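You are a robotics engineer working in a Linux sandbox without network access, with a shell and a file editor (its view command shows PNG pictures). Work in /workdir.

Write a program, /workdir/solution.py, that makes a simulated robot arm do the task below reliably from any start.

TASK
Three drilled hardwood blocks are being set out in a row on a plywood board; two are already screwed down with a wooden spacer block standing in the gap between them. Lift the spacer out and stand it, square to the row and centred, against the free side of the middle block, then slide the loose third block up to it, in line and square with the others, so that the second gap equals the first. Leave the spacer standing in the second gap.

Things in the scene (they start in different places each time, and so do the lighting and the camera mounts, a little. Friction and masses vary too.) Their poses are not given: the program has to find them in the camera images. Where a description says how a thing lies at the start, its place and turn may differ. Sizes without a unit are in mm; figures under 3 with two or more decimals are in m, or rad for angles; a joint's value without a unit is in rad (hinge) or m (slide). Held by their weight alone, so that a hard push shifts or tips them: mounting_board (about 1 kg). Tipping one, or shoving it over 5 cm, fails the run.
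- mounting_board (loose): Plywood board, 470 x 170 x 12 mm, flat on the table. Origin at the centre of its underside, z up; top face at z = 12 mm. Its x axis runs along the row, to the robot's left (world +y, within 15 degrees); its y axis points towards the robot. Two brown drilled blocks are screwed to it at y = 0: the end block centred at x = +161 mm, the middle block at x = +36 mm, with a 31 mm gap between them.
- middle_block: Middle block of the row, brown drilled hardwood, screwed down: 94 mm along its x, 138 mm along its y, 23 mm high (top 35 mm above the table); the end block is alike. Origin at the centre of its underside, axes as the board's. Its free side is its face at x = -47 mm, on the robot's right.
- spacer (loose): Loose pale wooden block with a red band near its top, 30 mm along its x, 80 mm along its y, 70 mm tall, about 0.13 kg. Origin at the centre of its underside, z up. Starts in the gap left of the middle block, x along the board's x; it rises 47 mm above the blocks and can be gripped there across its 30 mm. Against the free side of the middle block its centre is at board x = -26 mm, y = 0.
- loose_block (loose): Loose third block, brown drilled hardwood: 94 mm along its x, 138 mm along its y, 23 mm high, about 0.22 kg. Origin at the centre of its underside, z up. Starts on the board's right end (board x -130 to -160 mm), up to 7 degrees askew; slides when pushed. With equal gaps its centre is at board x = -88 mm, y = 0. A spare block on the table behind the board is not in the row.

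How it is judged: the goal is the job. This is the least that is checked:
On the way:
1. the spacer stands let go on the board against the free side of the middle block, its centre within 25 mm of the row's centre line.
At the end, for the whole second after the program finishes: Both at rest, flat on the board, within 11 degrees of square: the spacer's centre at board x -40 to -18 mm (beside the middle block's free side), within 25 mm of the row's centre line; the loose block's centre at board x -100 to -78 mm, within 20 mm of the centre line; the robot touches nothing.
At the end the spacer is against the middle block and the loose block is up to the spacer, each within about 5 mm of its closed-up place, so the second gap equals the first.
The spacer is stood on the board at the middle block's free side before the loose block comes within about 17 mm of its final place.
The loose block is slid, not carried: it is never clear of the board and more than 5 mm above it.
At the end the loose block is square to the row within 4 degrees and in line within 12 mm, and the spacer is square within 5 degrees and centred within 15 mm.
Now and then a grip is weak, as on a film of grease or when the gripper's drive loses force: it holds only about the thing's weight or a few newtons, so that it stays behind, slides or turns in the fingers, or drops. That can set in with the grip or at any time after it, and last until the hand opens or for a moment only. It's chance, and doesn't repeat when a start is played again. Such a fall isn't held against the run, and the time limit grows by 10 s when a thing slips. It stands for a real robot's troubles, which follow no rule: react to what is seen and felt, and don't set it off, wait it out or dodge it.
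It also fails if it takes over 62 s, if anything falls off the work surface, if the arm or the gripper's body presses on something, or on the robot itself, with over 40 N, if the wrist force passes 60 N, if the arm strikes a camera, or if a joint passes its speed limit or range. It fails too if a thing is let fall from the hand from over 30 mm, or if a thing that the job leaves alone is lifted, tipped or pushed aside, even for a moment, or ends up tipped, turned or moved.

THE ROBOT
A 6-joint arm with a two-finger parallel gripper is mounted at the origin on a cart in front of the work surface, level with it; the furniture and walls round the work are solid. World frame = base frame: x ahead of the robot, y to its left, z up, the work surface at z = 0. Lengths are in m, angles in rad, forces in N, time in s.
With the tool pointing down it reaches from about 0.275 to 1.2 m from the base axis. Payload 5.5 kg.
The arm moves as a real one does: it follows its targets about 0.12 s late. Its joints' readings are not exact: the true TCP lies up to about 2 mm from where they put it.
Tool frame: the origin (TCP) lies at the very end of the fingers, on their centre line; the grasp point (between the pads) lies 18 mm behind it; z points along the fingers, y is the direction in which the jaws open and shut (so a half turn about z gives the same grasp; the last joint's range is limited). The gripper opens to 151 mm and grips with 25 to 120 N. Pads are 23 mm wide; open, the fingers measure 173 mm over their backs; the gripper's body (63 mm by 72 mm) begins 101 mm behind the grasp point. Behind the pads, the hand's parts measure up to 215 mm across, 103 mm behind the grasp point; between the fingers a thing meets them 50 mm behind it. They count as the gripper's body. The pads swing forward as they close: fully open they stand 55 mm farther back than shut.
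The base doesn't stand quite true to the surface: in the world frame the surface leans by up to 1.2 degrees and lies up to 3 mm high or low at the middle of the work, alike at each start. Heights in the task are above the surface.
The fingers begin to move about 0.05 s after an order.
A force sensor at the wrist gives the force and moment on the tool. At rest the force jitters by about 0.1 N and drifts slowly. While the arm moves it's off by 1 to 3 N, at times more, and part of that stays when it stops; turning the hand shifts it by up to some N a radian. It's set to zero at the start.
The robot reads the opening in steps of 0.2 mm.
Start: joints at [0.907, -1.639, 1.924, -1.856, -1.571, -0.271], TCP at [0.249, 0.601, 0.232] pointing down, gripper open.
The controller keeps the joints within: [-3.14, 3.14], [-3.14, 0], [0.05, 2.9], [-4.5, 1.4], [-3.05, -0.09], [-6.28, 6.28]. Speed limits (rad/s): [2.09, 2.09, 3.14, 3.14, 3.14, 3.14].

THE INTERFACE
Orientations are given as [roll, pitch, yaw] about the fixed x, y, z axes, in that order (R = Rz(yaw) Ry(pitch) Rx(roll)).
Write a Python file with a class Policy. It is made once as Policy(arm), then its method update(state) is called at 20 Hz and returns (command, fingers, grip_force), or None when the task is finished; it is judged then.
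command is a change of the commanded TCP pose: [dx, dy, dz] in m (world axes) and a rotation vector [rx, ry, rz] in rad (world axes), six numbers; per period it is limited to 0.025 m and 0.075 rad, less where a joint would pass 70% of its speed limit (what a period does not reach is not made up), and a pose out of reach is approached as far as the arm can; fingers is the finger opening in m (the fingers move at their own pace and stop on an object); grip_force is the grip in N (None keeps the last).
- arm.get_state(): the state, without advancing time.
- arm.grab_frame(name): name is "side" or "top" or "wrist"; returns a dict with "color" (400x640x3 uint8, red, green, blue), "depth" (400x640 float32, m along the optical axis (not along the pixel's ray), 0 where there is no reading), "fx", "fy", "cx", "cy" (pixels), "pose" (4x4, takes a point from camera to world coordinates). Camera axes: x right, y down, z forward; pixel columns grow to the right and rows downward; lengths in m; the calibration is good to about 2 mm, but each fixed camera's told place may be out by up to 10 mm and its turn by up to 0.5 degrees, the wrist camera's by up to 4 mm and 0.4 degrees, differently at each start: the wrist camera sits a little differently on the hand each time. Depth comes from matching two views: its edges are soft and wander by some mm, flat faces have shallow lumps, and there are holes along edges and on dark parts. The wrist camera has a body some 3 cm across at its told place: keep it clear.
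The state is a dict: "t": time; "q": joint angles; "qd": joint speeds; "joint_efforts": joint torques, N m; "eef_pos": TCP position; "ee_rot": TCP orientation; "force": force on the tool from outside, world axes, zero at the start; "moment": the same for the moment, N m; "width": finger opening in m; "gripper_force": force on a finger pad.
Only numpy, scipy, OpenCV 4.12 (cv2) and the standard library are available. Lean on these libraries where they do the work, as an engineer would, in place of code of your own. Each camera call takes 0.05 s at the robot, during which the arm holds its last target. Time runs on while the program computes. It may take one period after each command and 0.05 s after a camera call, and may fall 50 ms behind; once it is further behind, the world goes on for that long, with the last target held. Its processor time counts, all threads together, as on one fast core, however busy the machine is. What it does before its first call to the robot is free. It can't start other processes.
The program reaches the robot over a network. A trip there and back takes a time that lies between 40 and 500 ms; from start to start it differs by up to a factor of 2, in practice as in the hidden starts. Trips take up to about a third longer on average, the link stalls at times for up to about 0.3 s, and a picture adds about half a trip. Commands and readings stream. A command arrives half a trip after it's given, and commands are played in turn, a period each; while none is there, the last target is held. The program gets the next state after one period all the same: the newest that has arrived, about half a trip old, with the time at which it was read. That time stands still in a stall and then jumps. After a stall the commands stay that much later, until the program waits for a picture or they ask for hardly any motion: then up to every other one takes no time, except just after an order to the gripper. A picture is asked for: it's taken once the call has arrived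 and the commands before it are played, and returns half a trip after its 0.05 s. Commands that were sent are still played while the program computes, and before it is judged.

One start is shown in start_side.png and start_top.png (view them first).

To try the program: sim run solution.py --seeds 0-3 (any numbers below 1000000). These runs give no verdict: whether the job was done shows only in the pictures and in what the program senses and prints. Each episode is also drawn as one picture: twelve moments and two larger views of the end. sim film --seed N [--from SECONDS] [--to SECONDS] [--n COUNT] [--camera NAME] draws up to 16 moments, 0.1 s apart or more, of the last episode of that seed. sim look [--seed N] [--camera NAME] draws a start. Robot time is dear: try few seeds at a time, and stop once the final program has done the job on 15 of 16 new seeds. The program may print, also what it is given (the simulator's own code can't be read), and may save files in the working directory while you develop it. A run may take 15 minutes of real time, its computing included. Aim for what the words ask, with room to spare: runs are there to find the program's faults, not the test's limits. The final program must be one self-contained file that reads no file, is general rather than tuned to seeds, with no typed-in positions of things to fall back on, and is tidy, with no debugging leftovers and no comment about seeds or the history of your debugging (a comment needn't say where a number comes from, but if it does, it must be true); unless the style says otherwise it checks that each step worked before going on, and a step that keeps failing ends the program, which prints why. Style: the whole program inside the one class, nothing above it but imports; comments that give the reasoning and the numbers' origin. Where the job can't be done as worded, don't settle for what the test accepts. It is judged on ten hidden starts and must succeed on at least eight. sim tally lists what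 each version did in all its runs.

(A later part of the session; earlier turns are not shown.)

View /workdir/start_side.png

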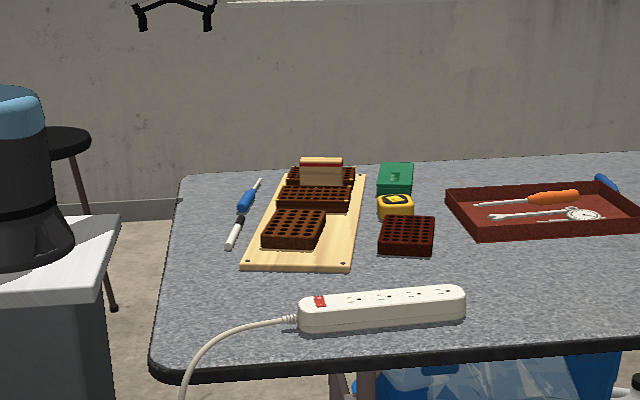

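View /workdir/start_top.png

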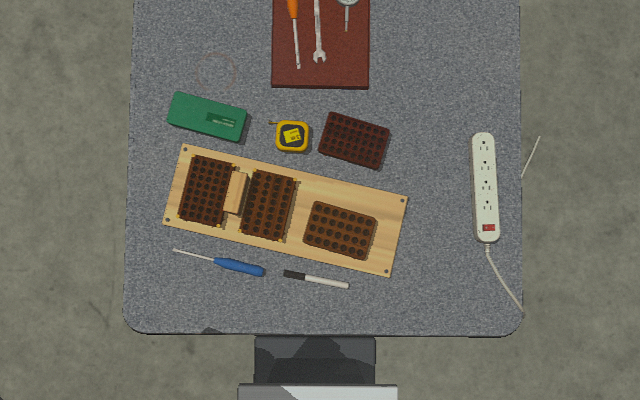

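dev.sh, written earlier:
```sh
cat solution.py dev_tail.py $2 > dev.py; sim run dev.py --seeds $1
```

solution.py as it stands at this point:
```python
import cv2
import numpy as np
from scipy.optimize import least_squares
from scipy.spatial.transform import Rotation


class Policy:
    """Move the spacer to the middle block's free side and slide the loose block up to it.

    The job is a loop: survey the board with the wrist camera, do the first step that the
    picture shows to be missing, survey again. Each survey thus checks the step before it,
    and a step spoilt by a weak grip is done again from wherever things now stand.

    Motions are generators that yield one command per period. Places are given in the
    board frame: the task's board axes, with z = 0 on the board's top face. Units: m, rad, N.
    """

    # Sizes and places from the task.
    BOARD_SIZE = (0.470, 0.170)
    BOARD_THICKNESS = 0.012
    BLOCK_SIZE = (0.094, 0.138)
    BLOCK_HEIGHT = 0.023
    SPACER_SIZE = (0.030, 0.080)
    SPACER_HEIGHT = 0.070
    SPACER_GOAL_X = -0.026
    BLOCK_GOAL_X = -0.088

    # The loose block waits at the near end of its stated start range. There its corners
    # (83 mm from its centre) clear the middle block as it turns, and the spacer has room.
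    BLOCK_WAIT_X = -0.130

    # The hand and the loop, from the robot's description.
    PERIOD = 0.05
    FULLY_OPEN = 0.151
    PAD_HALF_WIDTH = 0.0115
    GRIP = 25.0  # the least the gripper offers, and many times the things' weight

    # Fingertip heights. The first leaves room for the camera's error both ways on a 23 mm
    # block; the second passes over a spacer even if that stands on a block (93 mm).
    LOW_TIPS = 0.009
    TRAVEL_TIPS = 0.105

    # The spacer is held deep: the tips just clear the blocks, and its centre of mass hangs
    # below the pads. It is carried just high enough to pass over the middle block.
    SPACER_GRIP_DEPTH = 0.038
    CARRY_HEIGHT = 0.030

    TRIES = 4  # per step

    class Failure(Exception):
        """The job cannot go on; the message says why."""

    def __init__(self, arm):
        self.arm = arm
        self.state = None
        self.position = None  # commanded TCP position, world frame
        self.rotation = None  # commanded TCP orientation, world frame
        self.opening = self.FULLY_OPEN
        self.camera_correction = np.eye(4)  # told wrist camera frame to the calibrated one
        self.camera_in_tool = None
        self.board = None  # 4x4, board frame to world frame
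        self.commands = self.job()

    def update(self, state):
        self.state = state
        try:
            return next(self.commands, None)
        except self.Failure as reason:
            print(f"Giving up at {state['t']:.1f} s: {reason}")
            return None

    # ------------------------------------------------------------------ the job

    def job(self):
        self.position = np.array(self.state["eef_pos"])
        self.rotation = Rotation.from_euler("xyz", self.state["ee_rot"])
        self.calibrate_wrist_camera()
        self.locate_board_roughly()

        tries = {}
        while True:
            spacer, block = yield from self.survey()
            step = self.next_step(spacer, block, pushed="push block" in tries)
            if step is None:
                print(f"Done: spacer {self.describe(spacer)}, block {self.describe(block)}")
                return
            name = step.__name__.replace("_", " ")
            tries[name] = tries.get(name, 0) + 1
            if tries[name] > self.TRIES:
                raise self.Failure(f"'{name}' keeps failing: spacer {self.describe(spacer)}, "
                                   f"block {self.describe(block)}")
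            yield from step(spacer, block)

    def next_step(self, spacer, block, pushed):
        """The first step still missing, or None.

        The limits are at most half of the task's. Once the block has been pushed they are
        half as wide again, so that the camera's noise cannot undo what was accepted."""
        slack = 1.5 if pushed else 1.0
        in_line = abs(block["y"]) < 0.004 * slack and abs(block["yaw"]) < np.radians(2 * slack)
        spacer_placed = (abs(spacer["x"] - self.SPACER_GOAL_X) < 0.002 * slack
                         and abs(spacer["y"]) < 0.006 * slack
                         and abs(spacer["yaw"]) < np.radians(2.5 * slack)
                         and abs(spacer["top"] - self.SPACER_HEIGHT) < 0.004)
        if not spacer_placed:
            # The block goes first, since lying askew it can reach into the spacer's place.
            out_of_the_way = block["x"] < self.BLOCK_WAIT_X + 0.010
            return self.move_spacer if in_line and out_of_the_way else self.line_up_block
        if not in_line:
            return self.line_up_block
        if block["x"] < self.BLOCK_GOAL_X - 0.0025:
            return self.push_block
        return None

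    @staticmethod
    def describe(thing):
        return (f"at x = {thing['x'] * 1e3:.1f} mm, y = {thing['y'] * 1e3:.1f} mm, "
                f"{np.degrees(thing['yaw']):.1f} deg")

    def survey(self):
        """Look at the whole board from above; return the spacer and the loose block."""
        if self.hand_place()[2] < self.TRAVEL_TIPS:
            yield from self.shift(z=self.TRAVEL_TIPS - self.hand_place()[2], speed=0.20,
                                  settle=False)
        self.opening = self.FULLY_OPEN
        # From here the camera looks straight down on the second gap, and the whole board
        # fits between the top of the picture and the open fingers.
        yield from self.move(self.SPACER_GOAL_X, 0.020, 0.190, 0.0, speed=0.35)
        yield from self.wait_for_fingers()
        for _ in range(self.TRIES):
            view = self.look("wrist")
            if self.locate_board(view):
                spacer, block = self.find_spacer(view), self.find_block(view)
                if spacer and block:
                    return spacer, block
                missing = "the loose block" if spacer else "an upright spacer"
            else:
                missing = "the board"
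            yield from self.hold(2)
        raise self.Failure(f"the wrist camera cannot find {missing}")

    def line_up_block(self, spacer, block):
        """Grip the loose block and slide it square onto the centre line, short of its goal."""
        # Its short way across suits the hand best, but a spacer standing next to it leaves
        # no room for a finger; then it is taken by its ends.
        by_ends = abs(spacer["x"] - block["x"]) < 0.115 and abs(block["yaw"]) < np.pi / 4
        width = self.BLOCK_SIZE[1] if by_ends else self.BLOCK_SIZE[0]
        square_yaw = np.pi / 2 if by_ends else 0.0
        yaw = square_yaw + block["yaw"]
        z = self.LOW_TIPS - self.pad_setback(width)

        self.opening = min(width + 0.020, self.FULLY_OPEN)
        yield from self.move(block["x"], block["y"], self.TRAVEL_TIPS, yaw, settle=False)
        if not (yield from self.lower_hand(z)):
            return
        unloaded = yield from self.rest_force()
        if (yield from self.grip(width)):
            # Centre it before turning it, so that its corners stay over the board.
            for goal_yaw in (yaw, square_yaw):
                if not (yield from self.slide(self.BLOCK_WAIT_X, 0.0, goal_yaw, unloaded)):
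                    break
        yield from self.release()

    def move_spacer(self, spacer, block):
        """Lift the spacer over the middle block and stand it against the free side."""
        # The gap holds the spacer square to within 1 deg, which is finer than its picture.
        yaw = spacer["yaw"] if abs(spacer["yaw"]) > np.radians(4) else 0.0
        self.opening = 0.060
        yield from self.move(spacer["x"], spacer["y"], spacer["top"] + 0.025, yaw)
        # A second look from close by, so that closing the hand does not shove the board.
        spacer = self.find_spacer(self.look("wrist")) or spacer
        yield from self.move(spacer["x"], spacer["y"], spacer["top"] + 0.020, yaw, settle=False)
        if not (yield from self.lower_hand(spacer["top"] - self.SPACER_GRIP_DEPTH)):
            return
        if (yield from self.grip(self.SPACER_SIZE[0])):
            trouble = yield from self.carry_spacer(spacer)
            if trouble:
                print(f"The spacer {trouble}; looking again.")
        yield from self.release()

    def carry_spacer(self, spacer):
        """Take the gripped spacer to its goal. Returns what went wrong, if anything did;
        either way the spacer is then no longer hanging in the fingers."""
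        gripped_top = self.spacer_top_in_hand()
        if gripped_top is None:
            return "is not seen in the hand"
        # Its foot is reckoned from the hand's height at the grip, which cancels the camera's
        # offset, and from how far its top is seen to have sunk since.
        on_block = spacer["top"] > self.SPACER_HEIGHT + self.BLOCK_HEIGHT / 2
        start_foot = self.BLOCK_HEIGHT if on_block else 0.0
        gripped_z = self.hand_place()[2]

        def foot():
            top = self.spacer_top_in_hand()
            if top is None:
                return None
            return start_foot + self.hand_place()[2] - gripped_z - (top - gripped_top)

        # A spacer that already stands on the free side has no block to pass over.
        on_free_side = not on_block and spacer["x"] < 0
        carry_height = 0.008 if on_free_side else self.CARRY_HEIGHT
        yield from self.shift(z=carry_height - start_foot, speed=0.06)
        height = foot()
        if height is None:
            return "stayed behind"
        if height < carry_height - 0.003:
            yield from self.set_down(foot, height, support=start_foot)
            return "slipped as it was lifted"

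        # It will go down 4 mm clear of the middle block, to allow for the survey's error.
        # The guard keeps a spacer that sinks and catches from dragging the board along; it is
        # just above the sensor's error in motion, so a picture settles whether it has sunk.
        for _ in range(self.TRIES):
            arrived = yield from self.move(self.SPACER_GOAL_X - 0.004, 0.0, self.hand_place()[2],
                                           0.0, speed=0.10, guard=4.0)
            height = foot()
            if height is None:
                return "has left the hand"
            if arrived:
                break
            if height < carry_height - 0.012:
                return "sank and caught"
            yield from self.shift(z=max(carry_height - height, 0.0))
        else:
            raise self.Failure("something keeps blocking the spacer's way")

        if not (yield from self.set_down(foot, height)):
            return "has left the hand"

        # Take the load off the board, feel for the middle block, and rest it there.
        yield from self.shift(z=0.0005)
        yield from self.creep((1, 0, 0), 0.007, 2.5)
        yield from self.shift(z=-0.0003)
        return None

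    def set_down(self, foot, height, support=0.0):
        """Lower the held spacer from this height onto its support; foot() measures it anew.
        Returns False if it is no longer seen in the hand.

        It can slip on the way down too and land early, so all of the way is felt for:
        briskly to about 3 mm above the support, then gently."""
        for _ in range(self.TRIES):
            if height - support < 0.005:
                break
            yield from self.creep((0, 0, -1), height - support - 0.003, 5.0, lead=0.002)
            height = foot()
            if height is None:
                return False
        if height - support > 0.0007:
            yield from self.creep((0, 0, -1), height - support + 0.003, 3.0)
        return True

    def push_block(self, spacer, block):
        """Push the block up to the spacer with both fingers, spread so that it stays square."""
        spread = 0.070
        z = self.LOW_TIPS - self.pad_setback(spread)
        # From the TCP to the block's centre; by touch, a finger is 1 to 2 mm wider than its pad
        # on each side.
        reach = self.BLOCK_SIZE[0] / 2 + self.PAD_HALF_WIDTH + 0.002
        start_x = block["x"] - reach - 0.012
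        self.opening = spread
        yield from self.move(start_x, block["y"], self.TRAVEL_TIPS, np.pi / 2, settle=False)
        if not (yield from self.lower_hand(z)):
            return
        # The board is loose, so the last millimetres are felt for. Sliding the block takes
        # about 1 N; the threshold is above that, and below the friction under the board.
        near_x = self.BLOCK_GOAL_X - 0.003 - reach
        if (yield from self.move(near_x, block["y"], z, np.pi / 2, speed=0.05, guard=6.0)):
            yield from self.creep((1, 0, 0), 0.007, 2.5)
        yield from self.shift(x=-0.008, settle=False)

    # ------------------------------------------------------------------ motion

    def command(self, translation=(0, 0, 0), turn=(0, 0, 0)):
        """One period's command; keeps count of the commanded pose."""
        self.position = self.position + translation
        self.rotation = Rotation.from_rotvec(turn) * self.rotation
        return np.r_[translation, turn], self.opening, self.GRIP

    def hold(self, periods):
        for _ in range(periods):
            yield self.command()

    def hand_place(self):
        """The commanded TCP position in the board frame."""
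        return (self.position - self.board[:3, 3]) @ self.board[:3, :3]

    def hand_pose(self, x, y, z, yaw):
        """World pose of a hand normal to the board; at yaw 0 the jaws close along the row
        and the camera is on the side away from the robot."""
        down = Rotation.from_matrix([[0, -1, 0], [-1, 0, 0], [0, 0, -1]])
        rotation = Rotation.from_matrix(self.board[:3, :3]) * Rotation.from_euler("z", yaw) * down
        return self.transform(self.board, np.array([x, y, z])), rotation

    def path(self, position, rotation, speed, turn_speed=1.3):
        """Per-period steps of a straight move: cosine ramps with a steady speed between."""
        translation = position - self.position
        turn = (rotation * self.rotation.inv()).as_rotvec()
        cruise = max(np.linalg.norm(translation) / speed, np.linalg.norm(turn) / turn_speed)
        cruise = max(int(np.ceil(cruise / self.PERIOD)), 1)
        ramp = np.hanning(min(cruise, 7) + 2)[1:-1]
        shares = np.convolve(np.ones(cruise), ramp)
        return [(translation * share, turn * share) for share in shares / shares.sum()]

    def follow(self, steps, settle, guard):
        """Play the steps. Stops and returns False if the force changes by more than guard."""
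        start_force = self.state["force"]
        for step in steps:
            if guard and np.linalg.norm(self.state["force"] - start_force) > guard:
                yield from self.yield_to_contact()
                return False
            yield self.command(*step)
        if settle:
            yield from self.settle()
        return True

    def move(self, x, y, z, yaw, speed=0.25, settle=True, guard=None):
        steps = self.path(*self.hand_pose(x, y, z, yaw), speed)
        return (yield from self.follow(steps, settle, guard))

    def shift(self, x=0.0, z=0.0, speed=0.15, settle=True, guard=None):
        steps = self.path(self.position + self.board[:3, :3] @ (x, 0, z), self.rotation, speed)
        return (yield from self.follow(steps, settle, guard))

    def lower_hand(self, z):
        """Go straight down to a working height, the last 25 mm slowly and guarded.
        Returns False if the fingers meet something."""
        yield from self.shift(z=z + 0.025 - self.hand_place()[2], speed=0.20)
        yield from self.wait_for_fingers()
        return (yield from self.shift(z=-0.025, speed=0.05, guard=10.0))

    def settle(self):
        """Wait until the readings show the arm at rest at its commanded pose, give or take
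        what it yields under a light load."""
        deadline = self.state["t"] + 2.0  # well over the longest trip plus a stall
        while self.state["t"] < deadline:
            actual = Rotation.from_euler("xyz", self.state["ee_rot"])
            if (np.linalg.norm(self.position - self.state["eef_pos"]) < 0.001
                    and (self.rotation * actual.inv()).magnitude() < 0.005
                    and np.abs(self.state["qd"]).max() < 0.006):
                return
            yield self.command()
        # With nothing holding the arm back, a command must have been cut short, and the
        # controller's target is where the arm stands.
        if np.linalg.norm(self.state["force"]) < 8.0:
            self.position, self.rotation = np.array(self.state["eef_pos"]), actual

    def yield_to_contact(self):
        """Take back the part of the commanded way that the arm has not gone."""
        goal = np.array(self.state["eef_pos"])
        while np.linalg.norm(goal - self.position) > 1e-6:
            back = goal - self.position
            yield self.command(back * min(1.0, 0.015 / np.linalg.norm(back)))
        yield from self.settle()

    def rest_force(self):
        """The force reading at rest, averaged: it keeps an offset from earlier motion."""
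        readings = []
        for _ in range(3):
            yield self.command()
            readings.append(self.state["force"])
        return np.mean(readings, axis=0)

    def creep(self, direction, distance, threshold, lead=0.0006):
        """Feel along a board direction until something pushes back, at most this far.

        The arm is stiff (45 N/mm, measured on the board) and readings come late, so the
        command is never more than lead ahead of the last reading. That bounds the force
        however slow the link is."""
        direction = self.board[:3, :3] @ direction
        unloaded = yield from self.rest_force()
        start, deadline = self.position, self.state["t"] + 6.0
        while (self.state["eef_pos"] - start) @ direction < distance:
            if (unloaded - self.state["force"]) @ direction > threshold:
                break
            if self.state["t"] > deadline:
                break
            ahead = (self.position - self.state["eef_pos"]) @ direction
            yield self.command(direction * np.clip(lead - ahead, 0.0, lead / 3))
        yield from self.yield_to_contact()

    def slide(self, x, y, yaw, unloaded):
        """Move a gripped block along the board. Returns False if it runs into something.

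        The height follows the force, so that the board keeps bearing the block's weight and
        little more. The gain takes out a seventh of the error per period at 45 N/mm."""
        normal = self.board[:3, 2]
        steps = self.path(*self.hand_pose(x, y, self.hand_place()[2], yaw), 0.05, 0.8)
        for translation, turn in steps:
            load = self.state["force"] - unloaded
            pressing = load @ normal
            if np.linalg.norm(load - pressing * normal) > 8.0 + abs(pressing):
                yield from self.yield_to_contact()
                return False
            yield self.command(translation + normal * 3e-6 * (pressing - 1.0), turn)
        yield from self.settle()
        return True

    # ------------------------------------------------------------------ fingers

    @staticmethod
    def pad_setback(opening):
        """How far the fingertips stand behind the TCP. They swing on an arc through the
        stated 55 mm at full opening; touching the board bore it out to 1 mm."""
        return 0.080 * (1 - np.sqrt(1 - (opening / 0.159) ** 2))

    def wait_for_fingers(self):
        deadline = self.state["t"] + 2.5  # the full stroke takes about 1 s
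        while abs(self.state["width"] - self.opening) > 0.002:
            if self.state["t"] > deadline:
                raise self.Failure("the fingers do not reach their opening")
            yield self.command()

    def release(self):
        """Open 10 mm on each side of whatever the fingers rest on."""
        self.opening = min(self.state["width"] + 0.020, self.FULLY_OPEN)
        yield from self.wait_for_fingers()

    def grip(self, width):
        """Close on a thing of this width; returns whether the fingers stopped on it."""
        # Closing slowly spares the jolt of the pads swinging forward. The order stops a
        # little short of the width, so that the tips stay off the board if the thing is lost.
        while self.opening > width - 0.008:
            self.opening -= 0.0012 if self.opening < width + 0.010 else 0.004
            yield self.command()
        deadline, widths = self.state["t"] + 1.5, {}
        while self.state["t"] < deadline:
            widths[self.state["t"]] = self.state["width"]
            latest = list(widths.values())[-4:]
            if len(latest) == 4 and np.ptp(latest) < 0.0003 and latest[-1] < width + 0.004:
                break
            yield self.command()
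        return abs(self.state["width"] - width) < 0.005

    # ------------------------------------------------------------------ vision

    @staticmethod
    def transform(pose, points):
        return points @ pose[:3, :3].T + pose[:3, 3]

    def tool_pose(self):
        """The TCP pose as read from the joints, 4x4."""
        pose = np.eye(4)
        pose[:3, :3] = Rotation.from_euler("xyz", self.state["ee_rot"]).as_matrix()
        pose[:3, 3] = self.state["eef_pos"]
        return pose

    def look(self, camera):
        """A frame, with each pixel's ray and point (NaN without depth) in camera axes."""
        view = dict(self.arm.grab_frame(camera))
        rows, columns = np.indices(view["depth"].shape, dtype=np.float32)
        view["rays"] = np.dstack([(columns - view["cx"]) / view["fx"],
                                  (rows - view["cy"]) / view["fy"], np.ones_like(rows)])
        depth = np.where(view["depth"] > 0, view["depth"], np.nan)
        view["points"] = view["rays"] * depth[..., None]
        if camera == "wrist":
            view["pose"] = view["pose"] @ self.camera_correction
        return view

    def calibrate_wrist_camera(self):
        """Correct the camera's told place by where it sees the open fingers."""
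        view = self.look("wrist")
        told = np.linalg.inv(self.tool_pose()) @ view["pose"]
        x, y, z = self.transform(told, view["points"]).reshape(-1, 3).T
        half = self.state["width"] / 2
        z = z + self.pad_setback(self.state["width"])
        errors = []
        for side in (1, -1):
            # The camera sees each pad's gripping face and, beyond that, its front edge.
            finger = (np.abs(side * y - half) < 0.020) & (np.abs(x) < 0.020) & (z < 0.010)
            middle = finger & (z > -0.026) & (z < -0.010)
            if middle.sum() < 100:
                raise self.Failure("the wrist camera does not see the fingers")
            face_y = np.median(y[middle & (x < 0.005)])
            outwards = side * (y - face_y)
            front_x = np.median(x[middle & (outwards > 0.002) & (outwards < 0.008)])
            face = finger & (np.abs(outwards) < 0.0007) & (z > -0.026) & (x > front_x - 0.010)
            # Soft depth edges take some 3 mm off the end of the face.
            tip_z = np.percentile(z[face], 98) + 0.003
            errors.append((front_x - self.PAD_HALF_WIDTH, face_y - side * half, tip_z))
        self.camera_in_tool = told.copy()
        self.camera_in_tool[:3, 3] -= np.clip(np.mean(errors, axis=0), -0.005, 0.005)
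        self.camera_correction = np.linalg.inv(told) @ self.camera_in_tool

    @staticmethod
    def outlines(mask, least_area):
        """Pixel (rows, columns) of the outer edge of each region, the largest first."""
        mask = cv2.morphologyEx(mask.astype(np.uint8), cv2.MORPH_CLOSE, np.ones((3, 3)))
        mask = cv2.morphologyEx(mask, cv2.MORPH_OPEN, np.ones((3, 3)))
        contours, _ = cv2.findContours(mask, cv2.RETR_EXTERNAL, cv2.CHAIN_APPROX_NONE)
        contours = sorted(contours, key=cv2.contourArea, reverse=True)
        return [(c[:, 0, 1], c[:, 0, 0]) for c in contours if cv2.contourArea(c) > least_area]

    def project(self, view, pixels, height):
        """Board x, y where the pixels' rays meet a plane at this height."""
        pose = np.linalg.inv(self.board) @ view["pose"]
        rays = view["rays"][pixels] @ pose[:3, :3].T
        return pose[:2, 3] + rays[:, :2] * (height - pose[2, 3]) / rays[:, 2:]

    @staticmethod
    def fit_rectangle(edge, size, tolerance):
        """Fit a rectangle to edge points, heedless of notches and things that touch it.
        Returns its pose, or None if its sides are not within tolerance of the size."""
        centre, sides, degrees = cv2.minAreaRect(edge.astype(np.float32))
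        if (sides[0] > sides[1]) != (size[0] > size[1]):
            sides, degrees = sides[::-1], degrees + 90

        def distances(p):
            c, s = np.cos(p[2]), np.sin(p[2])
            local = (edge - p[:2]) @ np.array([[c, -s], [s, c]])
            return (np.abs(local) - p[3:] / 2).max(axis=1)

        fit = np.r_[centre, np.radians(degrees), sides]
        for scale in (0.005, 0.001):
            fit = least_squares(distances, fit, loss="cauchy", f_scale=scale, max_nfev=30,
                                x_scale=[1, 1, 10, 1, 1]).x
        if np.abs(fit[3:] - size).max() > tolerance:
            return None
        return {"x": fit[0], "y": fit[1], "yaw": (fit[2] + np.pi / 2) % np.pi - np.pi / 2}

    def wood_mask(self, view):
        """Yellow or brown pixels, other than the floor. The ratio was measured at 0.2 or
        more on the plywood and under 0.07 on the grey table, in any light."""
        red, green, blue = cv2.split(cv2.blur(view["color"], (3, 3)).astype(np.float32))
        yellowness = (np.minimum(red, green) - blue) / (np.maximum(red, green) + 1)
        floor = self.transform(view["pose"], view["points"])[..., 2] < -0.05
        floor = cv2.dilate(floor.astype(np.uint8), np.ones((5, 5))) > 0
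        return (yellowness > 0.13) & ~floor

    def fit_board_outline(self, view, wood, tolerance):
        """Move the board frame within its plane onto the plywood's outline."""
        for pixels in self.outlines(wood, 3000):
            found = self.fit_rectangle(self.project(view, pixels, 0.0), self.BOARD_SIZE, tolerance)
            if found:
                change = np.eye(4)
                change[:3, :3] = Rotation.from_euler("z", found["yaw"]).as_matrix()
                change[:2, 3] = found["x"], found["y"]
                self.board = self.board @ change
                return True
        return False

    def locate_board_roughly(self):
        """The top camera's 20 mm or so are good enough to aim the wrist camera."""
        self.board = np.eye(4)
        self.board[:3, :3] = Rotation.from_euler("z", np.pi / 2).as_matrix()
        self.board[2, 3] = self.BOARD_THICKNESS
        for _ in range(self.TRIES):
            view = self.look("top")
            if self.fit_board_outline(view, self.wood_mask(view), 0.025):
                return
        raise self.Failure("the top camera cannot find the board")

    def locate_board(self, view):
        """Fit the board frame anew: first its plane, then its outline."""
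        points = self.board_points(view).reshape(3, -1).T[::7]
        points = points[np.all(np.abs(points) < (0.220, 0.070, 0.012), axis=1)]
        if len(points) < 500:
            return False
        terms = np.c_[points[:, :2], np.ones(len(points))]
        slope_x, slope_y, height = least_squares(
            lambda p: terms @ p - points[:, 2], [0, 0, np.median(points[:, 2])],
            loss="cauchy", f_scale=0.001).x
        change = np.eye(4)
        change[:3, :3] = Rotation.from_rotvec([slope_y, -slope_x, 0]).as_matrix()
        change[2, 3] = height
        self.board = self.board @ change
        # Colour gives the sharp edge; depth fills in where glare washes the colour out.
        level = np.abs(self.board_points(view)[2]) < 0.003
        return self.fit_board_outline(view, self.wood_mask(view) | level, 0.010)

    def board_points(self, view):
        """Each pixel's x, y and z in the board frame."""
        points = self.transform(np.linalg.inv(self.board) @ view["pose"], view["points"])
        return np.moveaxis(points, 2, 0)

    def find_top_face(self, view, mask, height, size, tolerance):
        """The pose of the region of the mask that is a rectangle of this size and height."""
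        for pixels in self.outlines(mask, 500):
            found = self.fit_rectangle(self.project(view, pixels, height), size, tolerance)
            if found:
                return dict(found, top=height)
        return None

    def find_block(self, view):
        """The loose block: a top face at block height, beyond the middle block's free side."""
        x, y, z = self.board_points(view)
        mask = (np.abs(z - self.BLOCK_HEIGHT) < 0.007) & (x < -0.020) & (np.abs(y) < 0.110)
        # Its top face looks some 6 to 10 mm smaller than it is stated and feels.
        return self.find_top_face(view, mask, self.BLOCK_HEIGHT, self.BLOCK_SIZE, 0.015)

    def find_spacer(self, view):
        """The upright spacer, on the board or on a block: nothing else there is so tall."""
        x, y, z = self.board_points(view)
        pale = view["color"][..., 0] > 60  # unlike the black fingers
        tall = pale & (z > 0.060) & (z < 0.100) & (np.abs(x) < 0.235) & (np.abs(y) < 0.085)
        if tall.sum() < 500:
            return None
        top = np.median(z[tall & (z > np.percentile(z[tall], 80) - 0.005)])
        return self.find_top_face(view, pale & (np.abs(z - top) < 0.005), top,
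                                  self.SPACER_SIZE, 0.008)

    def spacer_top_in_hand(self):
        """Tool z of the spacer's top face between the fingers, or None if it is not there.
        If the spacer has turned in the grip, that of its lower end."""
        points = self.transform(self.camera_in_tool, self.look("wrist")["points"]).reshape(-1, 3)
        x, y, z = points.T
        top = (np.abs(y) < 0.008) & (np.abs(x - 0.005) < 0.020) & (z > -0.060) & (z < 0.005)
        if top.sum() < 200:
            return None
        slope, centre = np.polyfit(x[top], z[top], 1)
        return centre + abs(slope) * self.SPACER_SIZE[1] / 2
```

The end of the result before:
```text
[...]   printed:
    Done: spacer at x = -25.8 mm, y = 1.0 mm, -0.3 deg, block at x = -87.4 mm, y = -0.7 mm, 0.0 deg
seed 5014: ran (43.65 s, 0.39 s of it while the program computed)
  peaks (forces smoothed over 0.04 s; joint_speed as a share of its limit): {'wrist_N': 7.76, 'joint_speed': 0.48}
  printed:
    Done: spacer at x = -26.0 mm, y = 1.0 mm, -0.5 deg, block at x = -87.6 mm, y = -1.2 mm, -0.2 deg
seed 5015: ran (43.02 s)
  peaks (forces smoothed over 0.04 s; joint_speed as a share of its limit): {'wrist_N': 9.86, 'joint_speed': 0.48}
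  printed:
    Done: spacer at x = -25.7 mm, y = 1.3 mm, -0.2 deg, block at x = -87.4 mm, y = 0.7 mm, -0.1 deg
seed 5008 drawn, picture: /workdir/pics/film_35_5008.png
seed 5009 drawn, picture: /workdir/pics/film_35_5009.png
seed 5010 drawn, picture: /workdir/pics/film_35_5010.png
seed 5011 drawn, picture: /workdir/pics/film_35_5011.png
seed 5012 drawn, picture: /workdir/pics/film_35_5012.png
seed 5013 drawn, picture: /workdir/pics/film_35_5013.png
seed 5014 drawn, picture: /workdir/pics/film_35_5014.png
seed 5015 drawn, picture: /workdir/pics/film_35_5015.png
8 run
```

```bash
cd /workdir; sh dev.sh 5003 | tee o.txt; tag=$(grep -o 'tag [0-9]*' o.txt | cut -c5-); cp data/run_$tag.pk data/f5003.pk; cat > off3.py <<'E'
import pickle,numpy as np,cv2
from solution import Policy
log,fr=pickle.load(open('data/f5003.pk','rb'))
class A:
    def grab_frame(s,n): return s.f
a=A(); p=Policy(a); out=[]
for t,c,f,B,st in fr[1:3]:
    a.f=f; v=p.look(c); m=p.wood_mask(v)
    if c=='wrist':
        p.board=B; print(p.locate_board(v),p.board); m2=np.abs(p.board_points(v)[2])<.003
    else: m2=m
    out.append(np.hstack([f['color'][...,::-1],np.dstack([m2,m,m]).astype('u1')*255]))
cv2.imwrite('m.png',np.vstack(out))
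E
python3 off3.py
```

View /workdir/m.png

```text
seed 5003: ran (5.23 s, 0.35 s of it while the program computed)
  peaks (forces smoothed over 0.04 s; joint_speed as a share of its limit): {'wrist_N': 2.57, 'joint_speed': 0.37}
  printed:
      0.0 cal [1.5 3.3 1.1]
    Giving up at 3.9 s: the wrist camera cannot find the board
    tag 482929
seed 5003 drawn, picture: /workdir/pics/film_36_5003.png
1 run
False [[ 0.10728622 -0.99408393  0.01693518  0.50715842]
 [ 0.99421364  0.10717699 -0.00723379  0.06400566]
 [ 0.00537593  0.01761328  0.99983042  0.01477886]
 [ 0.          0.          0.          1.        ]]
```

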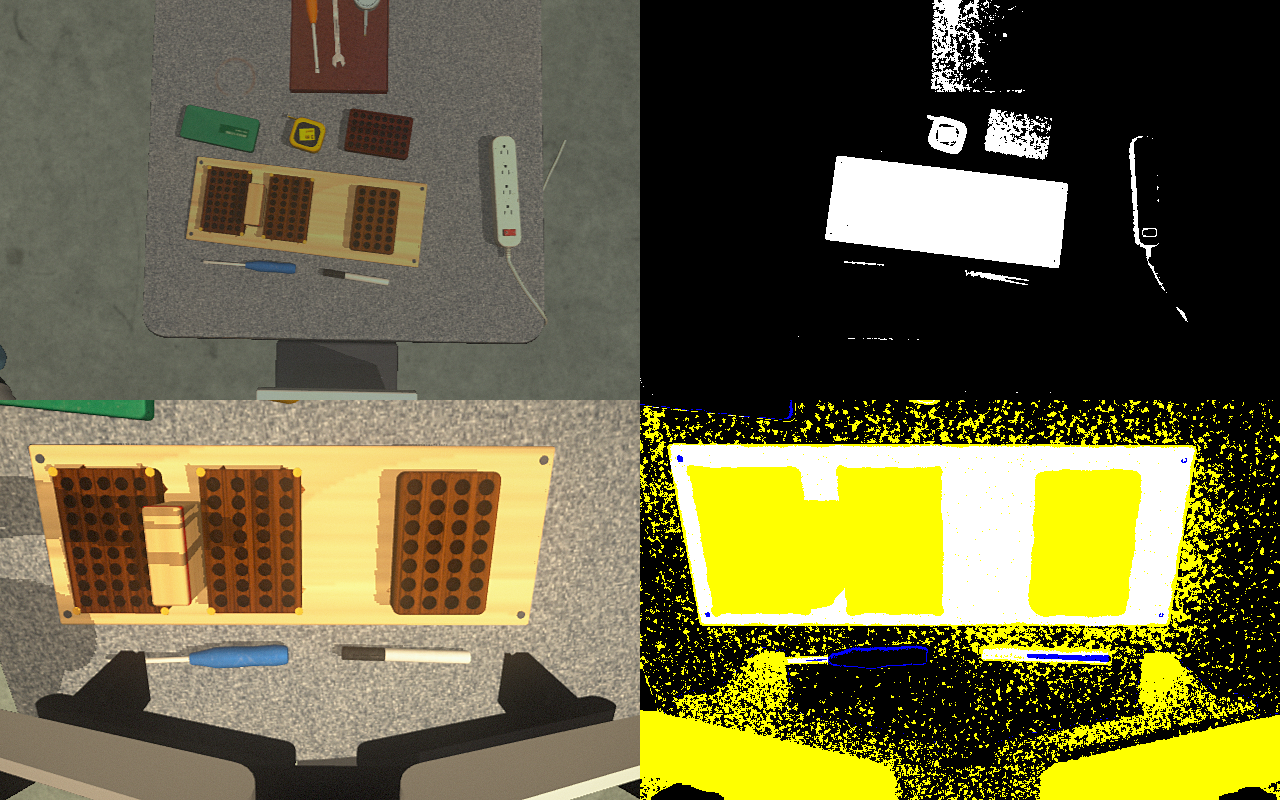

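```bash
cd /workdir; cat > ed.py <<'E'
s=open('solution.py').read()
def between(a,b,new):
    global s
    i=s.index(a); j=s.index(b,i); s=s[:i]+new+s[j:]
between('    def wood_mask','    def fit_board_outline','''    def wood_mask(self, view):
        """Yellow or brown pixels, other than the floor. Lights and cameras tint the picture,
        so it is first balanced on the grey table; plywood is then 0.2 to 0.4 yellow."""
        height = self.transform(view["pose"], view["points"])[..., 2]
        colour = cv2.blur(view["color"], (3, 3)).astype(np.float32) + 1
        table = np.median(colour[(height > -0.030) & (height < 0.008)], axis=0)
        red, green, blue = cv2.split(colour / table)
        yellowness = (np.minimum(red, green) - blue) / np.maximum(red, green)
        floor = cv2.dilate((height < -0.050).astype(np.uint8), np.ones((5, 5))) > 0
        return (yellowness > 0.12) & ~floor

''')
between('        # Colour gives the sharp edge','    def board_points','''        # Colour gives the sharp edge; depth overrules it where it is plainly board or table.
        z = self.board_points(view)[2]
        wood = (self.wood_mask(view) | (np.abs(z) < 0.003)) & ~(z < -0.010)
        return self.fit_board_outline(view, wood, 0.010)

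''')
open('solution.py','w').write(s)
E
python3 ed.py; cat > off4.py <<'E'
import pickle,numpy as np,cv2,glob
from solution import Policy
from scipy.spatial.transform import Rotation as R
class A:
    def grab_frame(s,n): return s.f
for fn in sorted(glob.glob('data/run_*.pk')):
    log,fr=pickle.load(open(fn,'rb')); a=A(); p=Policy(a); res=[]
    ref=[l[6] for l in log if l[0]>4.0][0] if log[-1][0]>6 else None
    for g in ((1,1,1),(1.15,1,.8),(.85,1,1.2),(1,1.12,.9),(1.1,.92,1.1),(1.35,1.35,1.35),(.5,.5,.5)):
        tint=lambda f:dict(f,color=np.clip(f['color']*np.array(g),0,255).astype('u1'))
        try:
            a.f=tint(fr[1][2]); p.locate_board_roughly()
        except Exception as e: res.append('TOPFAIL'); continue
        r=p.board[:2,3].copy()
        a.f=tint(fr[2][2]); v=p.look('wrist'); ok=p.locate_board(v) and p.find_spacer(v) and p.find_block(v)
        if ref is None: ref=p.board
        d=np.linalg.inv(ref)@p.board
        res.append('%2.0f/%.1f/%.2f'%(np.linalg.norm(r-ref[:2,3])*1e3,np.abs(d[:2,3]).max()*1e3,abs(np.degrees(d[1,0]))) if ok else 'FAIL')
    a.f=fr[2][2]; v=p.look('wrist'); z=p.board_points(v)[2]; h=p.transform(v['pose'],v['points'])[...,2]
    c=v['color']+1.; c=c/np.median(c[(h>-.03)&(h<.008)],0); y=(c[...,:2].min(2)-c[...,2])/c[...,:2].max(2)
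    print(fn[9:15],*res,'y=%.2f'%np.median(y[abs(z)<.002]))
E
python3 off4.py
```

```text
481519 19/0.1/0.00 19/0.1/0.00 19/0.1/0.00 19/0.1/0.00 19/0.1/0.00 19/0.1/0.03 19/0.1/0.00 y=0.28
482929  4/0.0/0.00  4/0.0/0.00  4/0.0/0.01  4/0.0/0.00  4/0.0/0.00  4/0.4/0.05  4/0.0/0.01 y=0.32
483152  6/0.1/0.02  6/0.1/0.01  6/0.1/0.01  6/0.1/0.02  6/0.1/0.02  6/0.2/0.03  6/0.1/0.01 y=0.27
483196 11/0.1/0.00 11/0.1/0.00 11/0.1/0.00 11/0.1/0.01 11/0.1/0.01 11/0.2/0.04 11/0.1/0.01 y=0.30
483297  8/0.1/0.01  8/0.1/0.02  8/0.1/0.02  8/0.1/0.04  8/0.1/0.02  8/0.2/0.05  8/0.1/0.04 y=0.32
483652 19/0.0/0.01 19/0.0/0.01 19/0.0/0.01 19/0.0/0.01 19/0.0/0.01 19/0.0/0.01 19/0.0/0.01 y=0.29
484263  8/0.1/0.01  8/0.1/0.00  8/0.1/0.00  8/0.1/0.00  8/0.1/0.00  8/0.2/0.05  8/0.1/0.01 y=0.30
484771 10/0.1/0.00 10/0.0/0.00 10/0.0/0.00 10/0.1/0.00 10/0.0/0.00 10/0.1/0.01 10/0.1/0.00 y=0.30
484920  4/0.1/0.00  4/0.1/0.00  4/0.1/0.00  4/0.1/0.00  4/0.1/0.00  4/0.2/0.02  4/0.0/0.00 y=0.29
484934  7/0.0/0.01  7/0.0/0.01  7/0.0/0.01  7/0.0/0.01  7/0.0/0.01  7/0.1/0.03  7/0.0/0.01 y=0.28
484982 15/0.1/0.01 15/0.1/0.00 15/0.1/0.00 15/0.1/0.01 15/0.1/0.01 15/0.2/0.01 15/0.1/0.01 y=0.31
484985  9/0.0/0.01  9/0.0/0.01  9/0.0/0.01  9/0.0/0.01  9/0.0/0.01  9/0.3/0.02  9/0.0/0.01 y=0.27
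485445 14/0.1/0.00 14/0.1/0.02 14/0.1/0.00 14/0.1/0.00 14/0.1/0.01 14/0.1/0.00 14/0.1/0.02 y=0.27
486085  9/0.0/0.01  9/0.1/0.01  9/0.1/0.01  9/0.1/0.01  9/0.0/0.01  9/0.1/0.01  9/0.0/0.01 y=0.33
486183  3/0.1/0.02  3/0.1/0.01  3/0.1/0.02  3/0.1/0.01  3/0.1/0.02  3/0.2/0.02  3/0.1/0.01 y=0.29
486966 19/0.1/0.00 19/0.1/0.00 19/0.1/0.00 19/0.0/0.00 19/0.1/0.00 19/0.1/0.01 19/0.1/0.01 y=0.30
```

```bash
cd /workdir; sim run solution.py --seeds 5003 | grep -v drawn; sim run solution.py --seeds 7000-7007 | grep -v drawn; sim run solution.py --seeds 7008-7015 | grep -v drawn; python3 - <<'E'
import cv2,glob,numpy as np
ims=[]
for s in range(7000,7016):
    im=cv2.imread(sorted(glob.glob(f'pics/film_*_{s}.png'))[-1])[675:1000,:600].copy(); cv2.putText(im,str(s),(500,310),0,.8,(0,0,255),2); ims.append(im)
cv2.imwrite('m.png',np.vstack([np.hstack(ims[k:k+4]) for k in range(0,16,4)]))
E
```

View /workdir/m.png

```text
seed 5003: ran (32.39 s)
  peaks (forces smoothed over 0.04 s; joint_speed as a share of its limit): {'wrist_N': 6.19, 'joint_speed': 0.49}
  printed:
    Done: spacer at x = -25.6 mm, y = 1.1 mm, -0.2 deg, block at x = -87.0 mm, y = 0.8 mm, 0.1 deg
1 run
seed 7000: ran (33.61 s, 0.1 s of it while the program computed)
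  peaks (forces smoothed over 0.04 s; joint_speed as a share of its limit): {'wrist_N': 6.96, 'joint_speed': 0.49}
  printed:
    Done: spacer at x = -25.6 mm, y = 1.4 mm, -0.5 deg, block at x = -87.7 mm, y = -2.8 mm, 0.0 deg
seed 7001: ran (43.77 s, 0.29 s of it while the program computed)
  peaks (forces smoothed over 0.04 s; joint_speed as a share of its limit): {'wrist_N': 9.73, 'joint_speed': 0.5}
  printed:
    The spacer slipped as it was lifted; looking again.
    Done: spacer at x = -25.8 mm, y = 0.7 mm, -0.0 deg, block at x = -87.7 mm, y = 4.3 mm, 0.1 deg
seed 7002: ran (37.97 s)
  peaks (forces smoothed over 0.04 s; joint_speed as a share of its limit): {'wrist_N': 9.83, 'joint_speed': 0.47}
  printed:
    Done: spacer at x = -25.7 mm, y = 0.6 mm, 0.5 deg, block at x = -87.4 mm, y = 0.1 mm, 0.2 deg
seed 7003: ran (43.66 s)
  peaks (forces smoothed over 0.04 s; joint_speed as a share of its limit): {'wrist_N': 7.4, 'joint_speed': 0.49}
  printed:
    Done: spacer at x = -26.0 mm, y = -0.1 mm, -0.0 deg, block at x = -87.5 mm, y = -1.4 mm, 0.2 deg
seed 7004: ran (41.21 s)
  peaks (forces smoothed over 0.04 s; joint_speed as a share of its limit): {'wrist_N': 8.42, 'joint_speed': 0.5}
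  printed:
    Done: spacer at x = -25.7 mm, y = 0.6 mm, -0.9 deg, block at x = -87.1 mm, y = -1.6 mm, -0.3 deg
seed 7005: ran (40.28 s)
  peaks (forces smoothed over 0.04 s; joint_speed as a share of its limit): {'wrist_N': 7.89, 'joint_speed': 0.48}
  printed:
    Done: spacer at x = -25.9 mm, y = 1.1 mm, -0.4 deg, block at x = -87.6 mm, y = -0.7 mm, -0.6 deg
seed 7006: ran (42.52 s)
  peaks (forces smoothed over 0.04 s; joint_speed as a share of its limit): {'wrist_N': 8.22, 'joint_speed': 0.49}
  printed:
    Done: spacer at x = -25.6 mm, y = 0.9 mm, -0.0 deg, block at x = -87.5 mm, y = 1.1 mm, 0.0 deg
seed 7007: ran (42.81 s, 0.06 s of it while the program computed)
  peaks (forces smoothed over 0.04 s; joint_speed as a share of its limit): {'wrist_N': 7.89, 'joint_speed': 0.49}
  printed:
    Done: spacer at x = -25.8 mm, y = 1.1 mm, -0.1 deg, block at x = -87.6 mm, y = -0.1 mm, 0.2 deg
8 run
seed 7008: ran (41.73 s, 0.17 s of it while the program computed)
  peaks (forces smoothed over 0.04 s; joint_speed as a share of its limit): {'wrist_N': 8.02, 'joint_speed': 0.48}
  printed:
    Done: spacer at x = -26.0 mm, y = 1.5 mm, -0.4 deg, block at x = -87.6 mm, y = -0.1 mm, -0.2 deg
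seed 7009: ran (42.43 s, 0.28 s of it while the program computed)
  peaks (forces smoothed over 0.04 s; joint_speed as a share of its limit): {'wrist_N': 8.9, 'joint_speed': 0.47}
  printed:
    Done: spacer at x = -25.9 mm, y = 1.6 mm, -0.5 deg, block at x = -87.5 mm, y = 0.2 mm, -0.0 deg
seed 7010: ran (40.39 s, 0.15 s of it while the program computed)
  peaks (forces smoothed over 0.04 s; joint_speed as a share of its limit): {'wrist_N': 8.05, 'joint_speed': 0.47}
  printed:
    Done: spacer at x = -25.9 mm, y = 0.3 mm, 0.2 deg, block at x = -87.4 mm, y = -0.5 mm, -0.3 deg
seed 7011: ran (43.88 s, 0.15 s of it while the program computed)
  peaks (forces smoothed over 0.04 s; joint_speed as a share of its limit): {'wrist_N': 8.03, 'joint_speed': 0.48}
  printed:
    Done: spacer at x = -25.8 mm, y = 0.4 mm, 1.0 deg, block at x = -87.9 mm, y = 1.2 mm, 0.1 deg
seed 7012: ran (41.25 s, 0.13 s of it while the program computed)
  peaks (forces smoothed over 0.04 s; joint_speed as a share of its limit): {'wrist_N': 11.52, 'joint_speed': 0.49}
  printed:
    Done: spacer at x = -25.7 mm, y = 1.2 mm, -0.2 deg, block at x = -87.5 mm, y = 0.5 mm, -0.3 deg
seed 7013: ran (43.52 s, 0.14 s of it while the program computed)
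  peaks (forces smoothed over 0.04 s; joint_speed as a share of its limit): {'wrist_N': 7.99, 'joint_speed': 0.49}
  printed:
    Done: spacer at x = -26.1 mm, y = 0.8 mm, -0.1 deg, block at x = -87.8 mm, y = -1.0 mm, 0.1 deg
seed 7014: ran (42.92 s, 0.11 s of it while the program computed)
  peaks (forces smoothed over 0.04 s; joint_speed as a share of its limit): {'wrist_N': 8.49, 'joint_speed': 0.48}
  printed:
    Done: spacer at x = -26.2 mm, y = 0.8 mm, -0.6 deg, block at x = -87.7 mm, y = 1.2 mm, -0.2 deg
seed 7015: ran (37.88 s, 0.05 s of it while the program computed)
  peaks (forces smoothed over 0.04 s; joint_speed as a share of its limit): {'wrist_N': 9.78, 'joint_speed': 0.49}
  printed:
    Done: spacer at x = -25.5 mm, y = 1.6 mm, 0.1 deg, block at x = -87.0 mm, y = 0.3 mm, -0.1 deg
8 run
```

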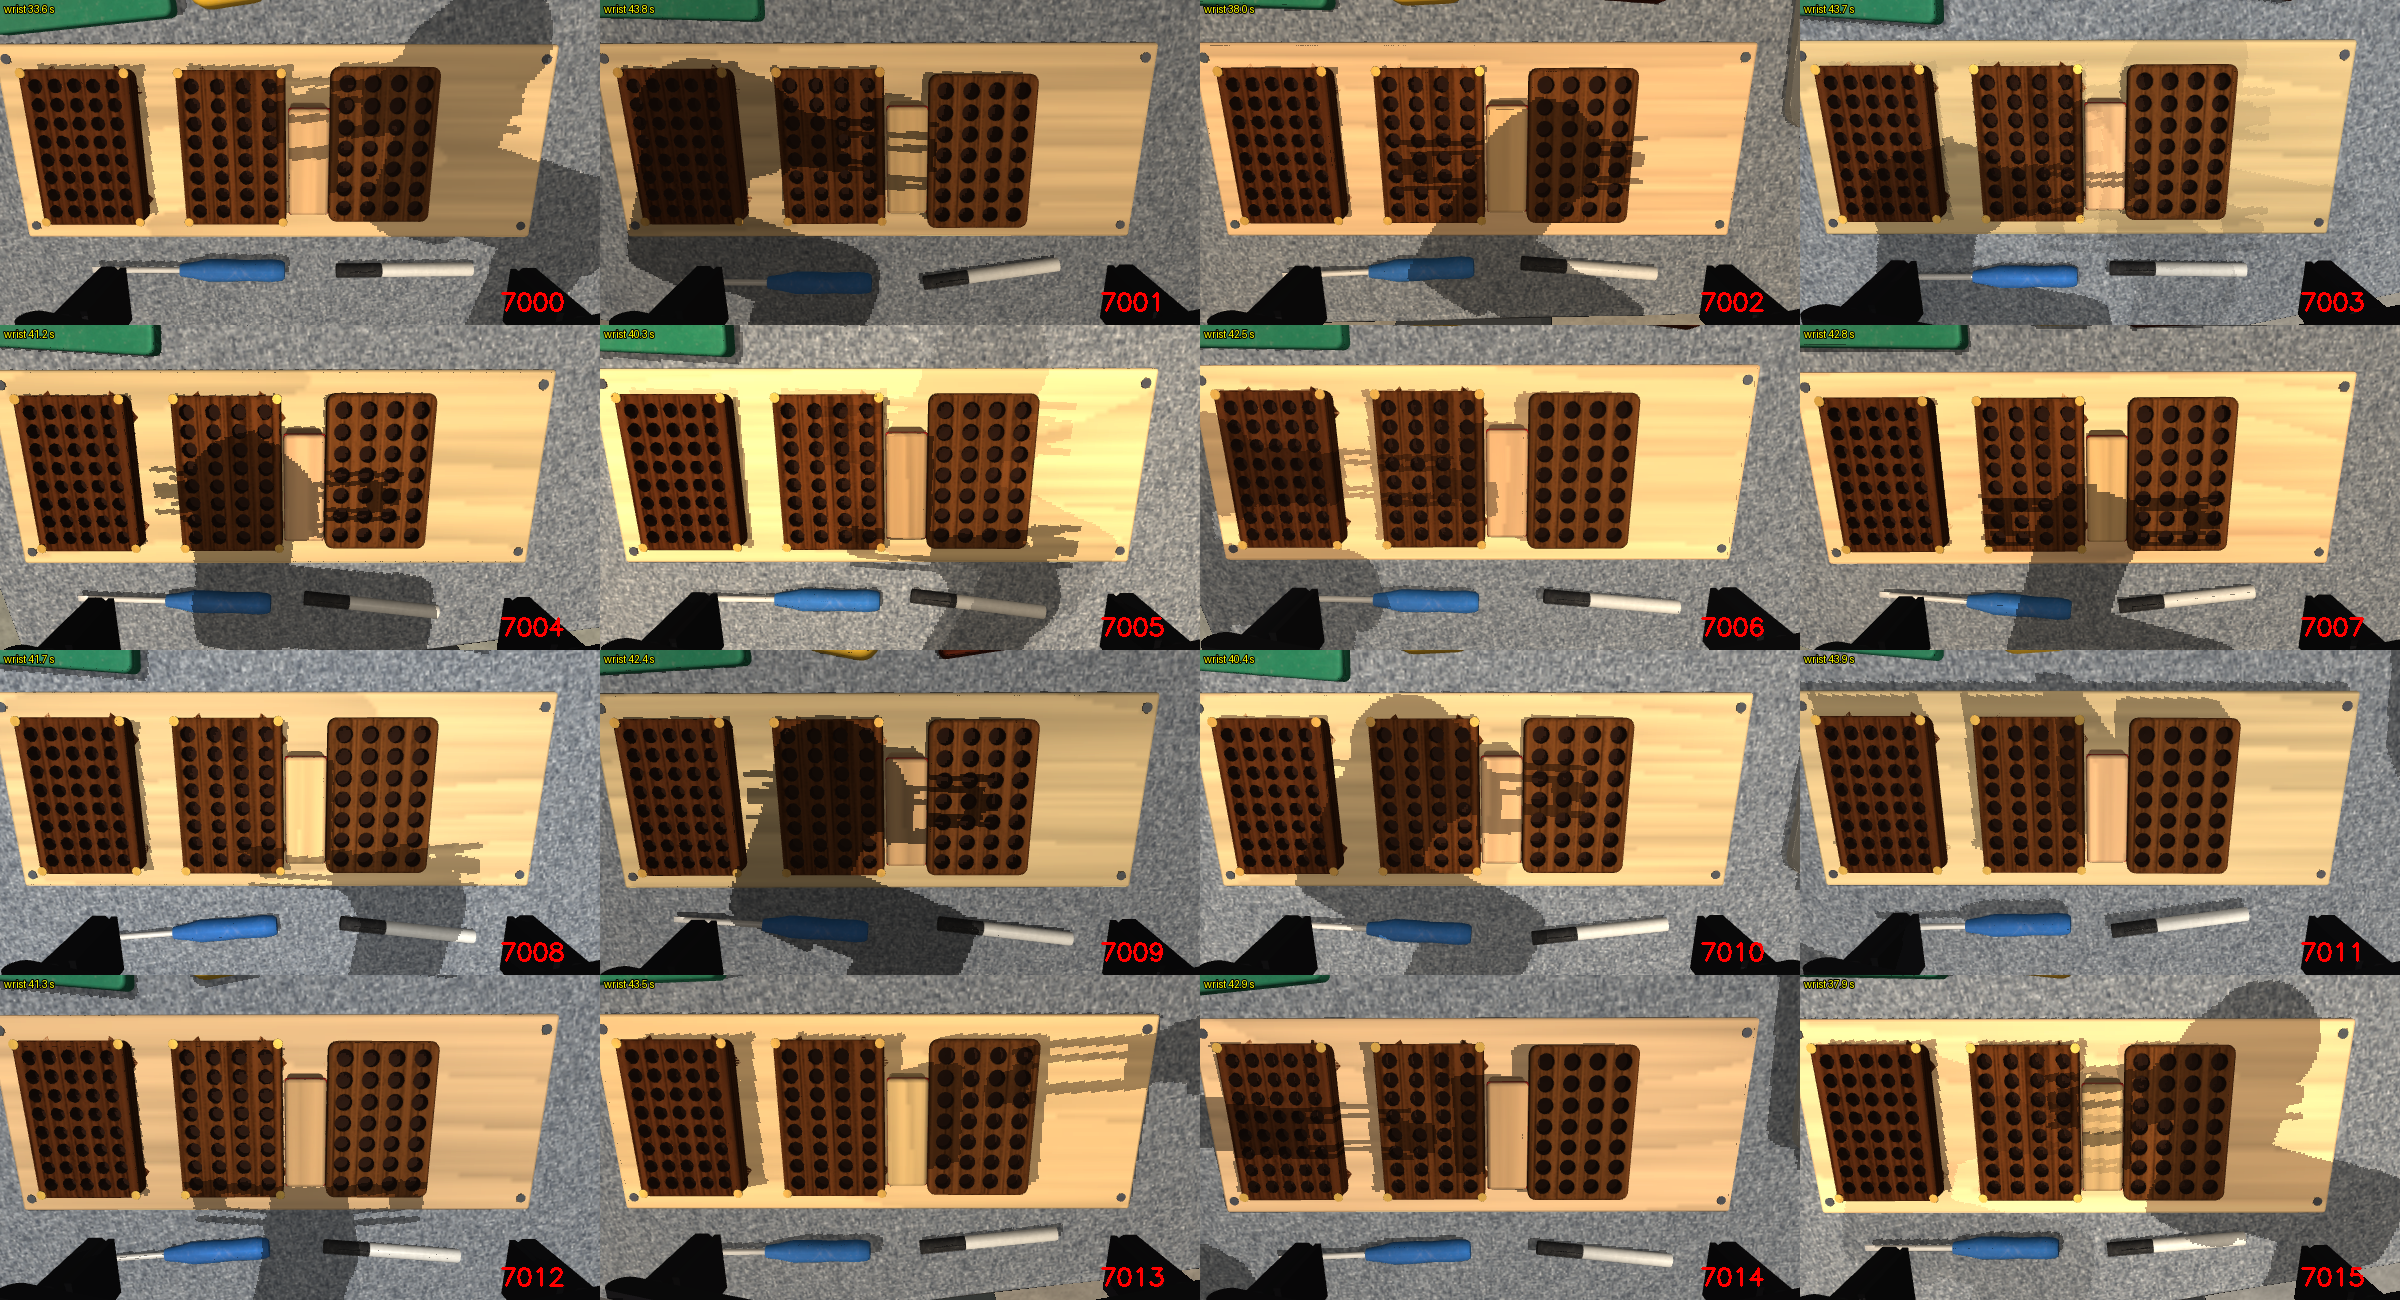

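```bash
cd /workdir; sim tally | tail -25; rm -rf dev*.py dev.sh ed.py inj.py off*.py p2.py probe*.py v*.py out_*.txt o.txt m.png m2.png data __pycache__; ls; grep -nic "seed\|pickle\|open(" solution.py; grep -n "seed\|pickle\|open(" solution.py
```

```text
versions 1-4: 10 runs
version 5, dev_behind.py: 1 runs, on seeds 101; peak wrist force 9 N, highest fall 0 mm, largest shift of a thing to be left alone 0 mm
version 6, dev_start.py: 1 runs, on seeds 102; peak wrist force 7 N, highest fall 4 mm, largest shift of a thing to be left alone 0 mm
version 7, dev_mid.py: 1 runs, on seeds 103; peak wrist force 9 N, highest fall 0 mm, largest shift of a thing to be left alone 0 mm
version 8, dev_blip.py: 1 runs, on seeds 104; peak wrist force 8 N, highest fall 2 mm, largest shift of a thing to be left alone 0 mm
version 9, dev_down.py: 1 runs, on seeds 105; peak wrist force 50 N, highest fall 1 mm, largest shift of a thing to be left alone 0 mm
version 10, dev_ends.py: 1 runs, on seeds 106; peak wrist force 16 N, highest fall 0 mm, largest shift of a thing to be left alone 0 mm
version 11, dev_down.py: 1 runs, on seeds 105; peak wrist force 9 N, highest fall 10 mm, largest shift of a thing to be left alone 0 mm
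version 12, dev_gap.py: 1 runs, on seeds 107; peak wrist force 10 N, highest fall 9 mm, largest shift of a thing to be left alone 0 mm
version 13, dev_block.py: 1 runs, on seeds 12; peak wrist force 8 N, highest fall 0 mm, largest shift of a thing to be left alone 0 mm
version 14, solution.py: 16 runs, on seeds 5000-5015; peak wrist force 10 N, highest fall 0 mm, largest shift of a thing to be left alone 0 mm
version 15, dev.py: 1 runs, on seeds 5003; peak wrist force 3 N, highest fall 0 mm, largest shift of a thing to be left alone 0 mm
version 16, solution.py as it stands: 17 runs, on seeds 5003,7000-7015; peak wrist force 12 N, highest fall 0 mm, largest shift of a thing to be left alone 0 mm
pics
solution.py
start_side.png
start_top.png
0
```

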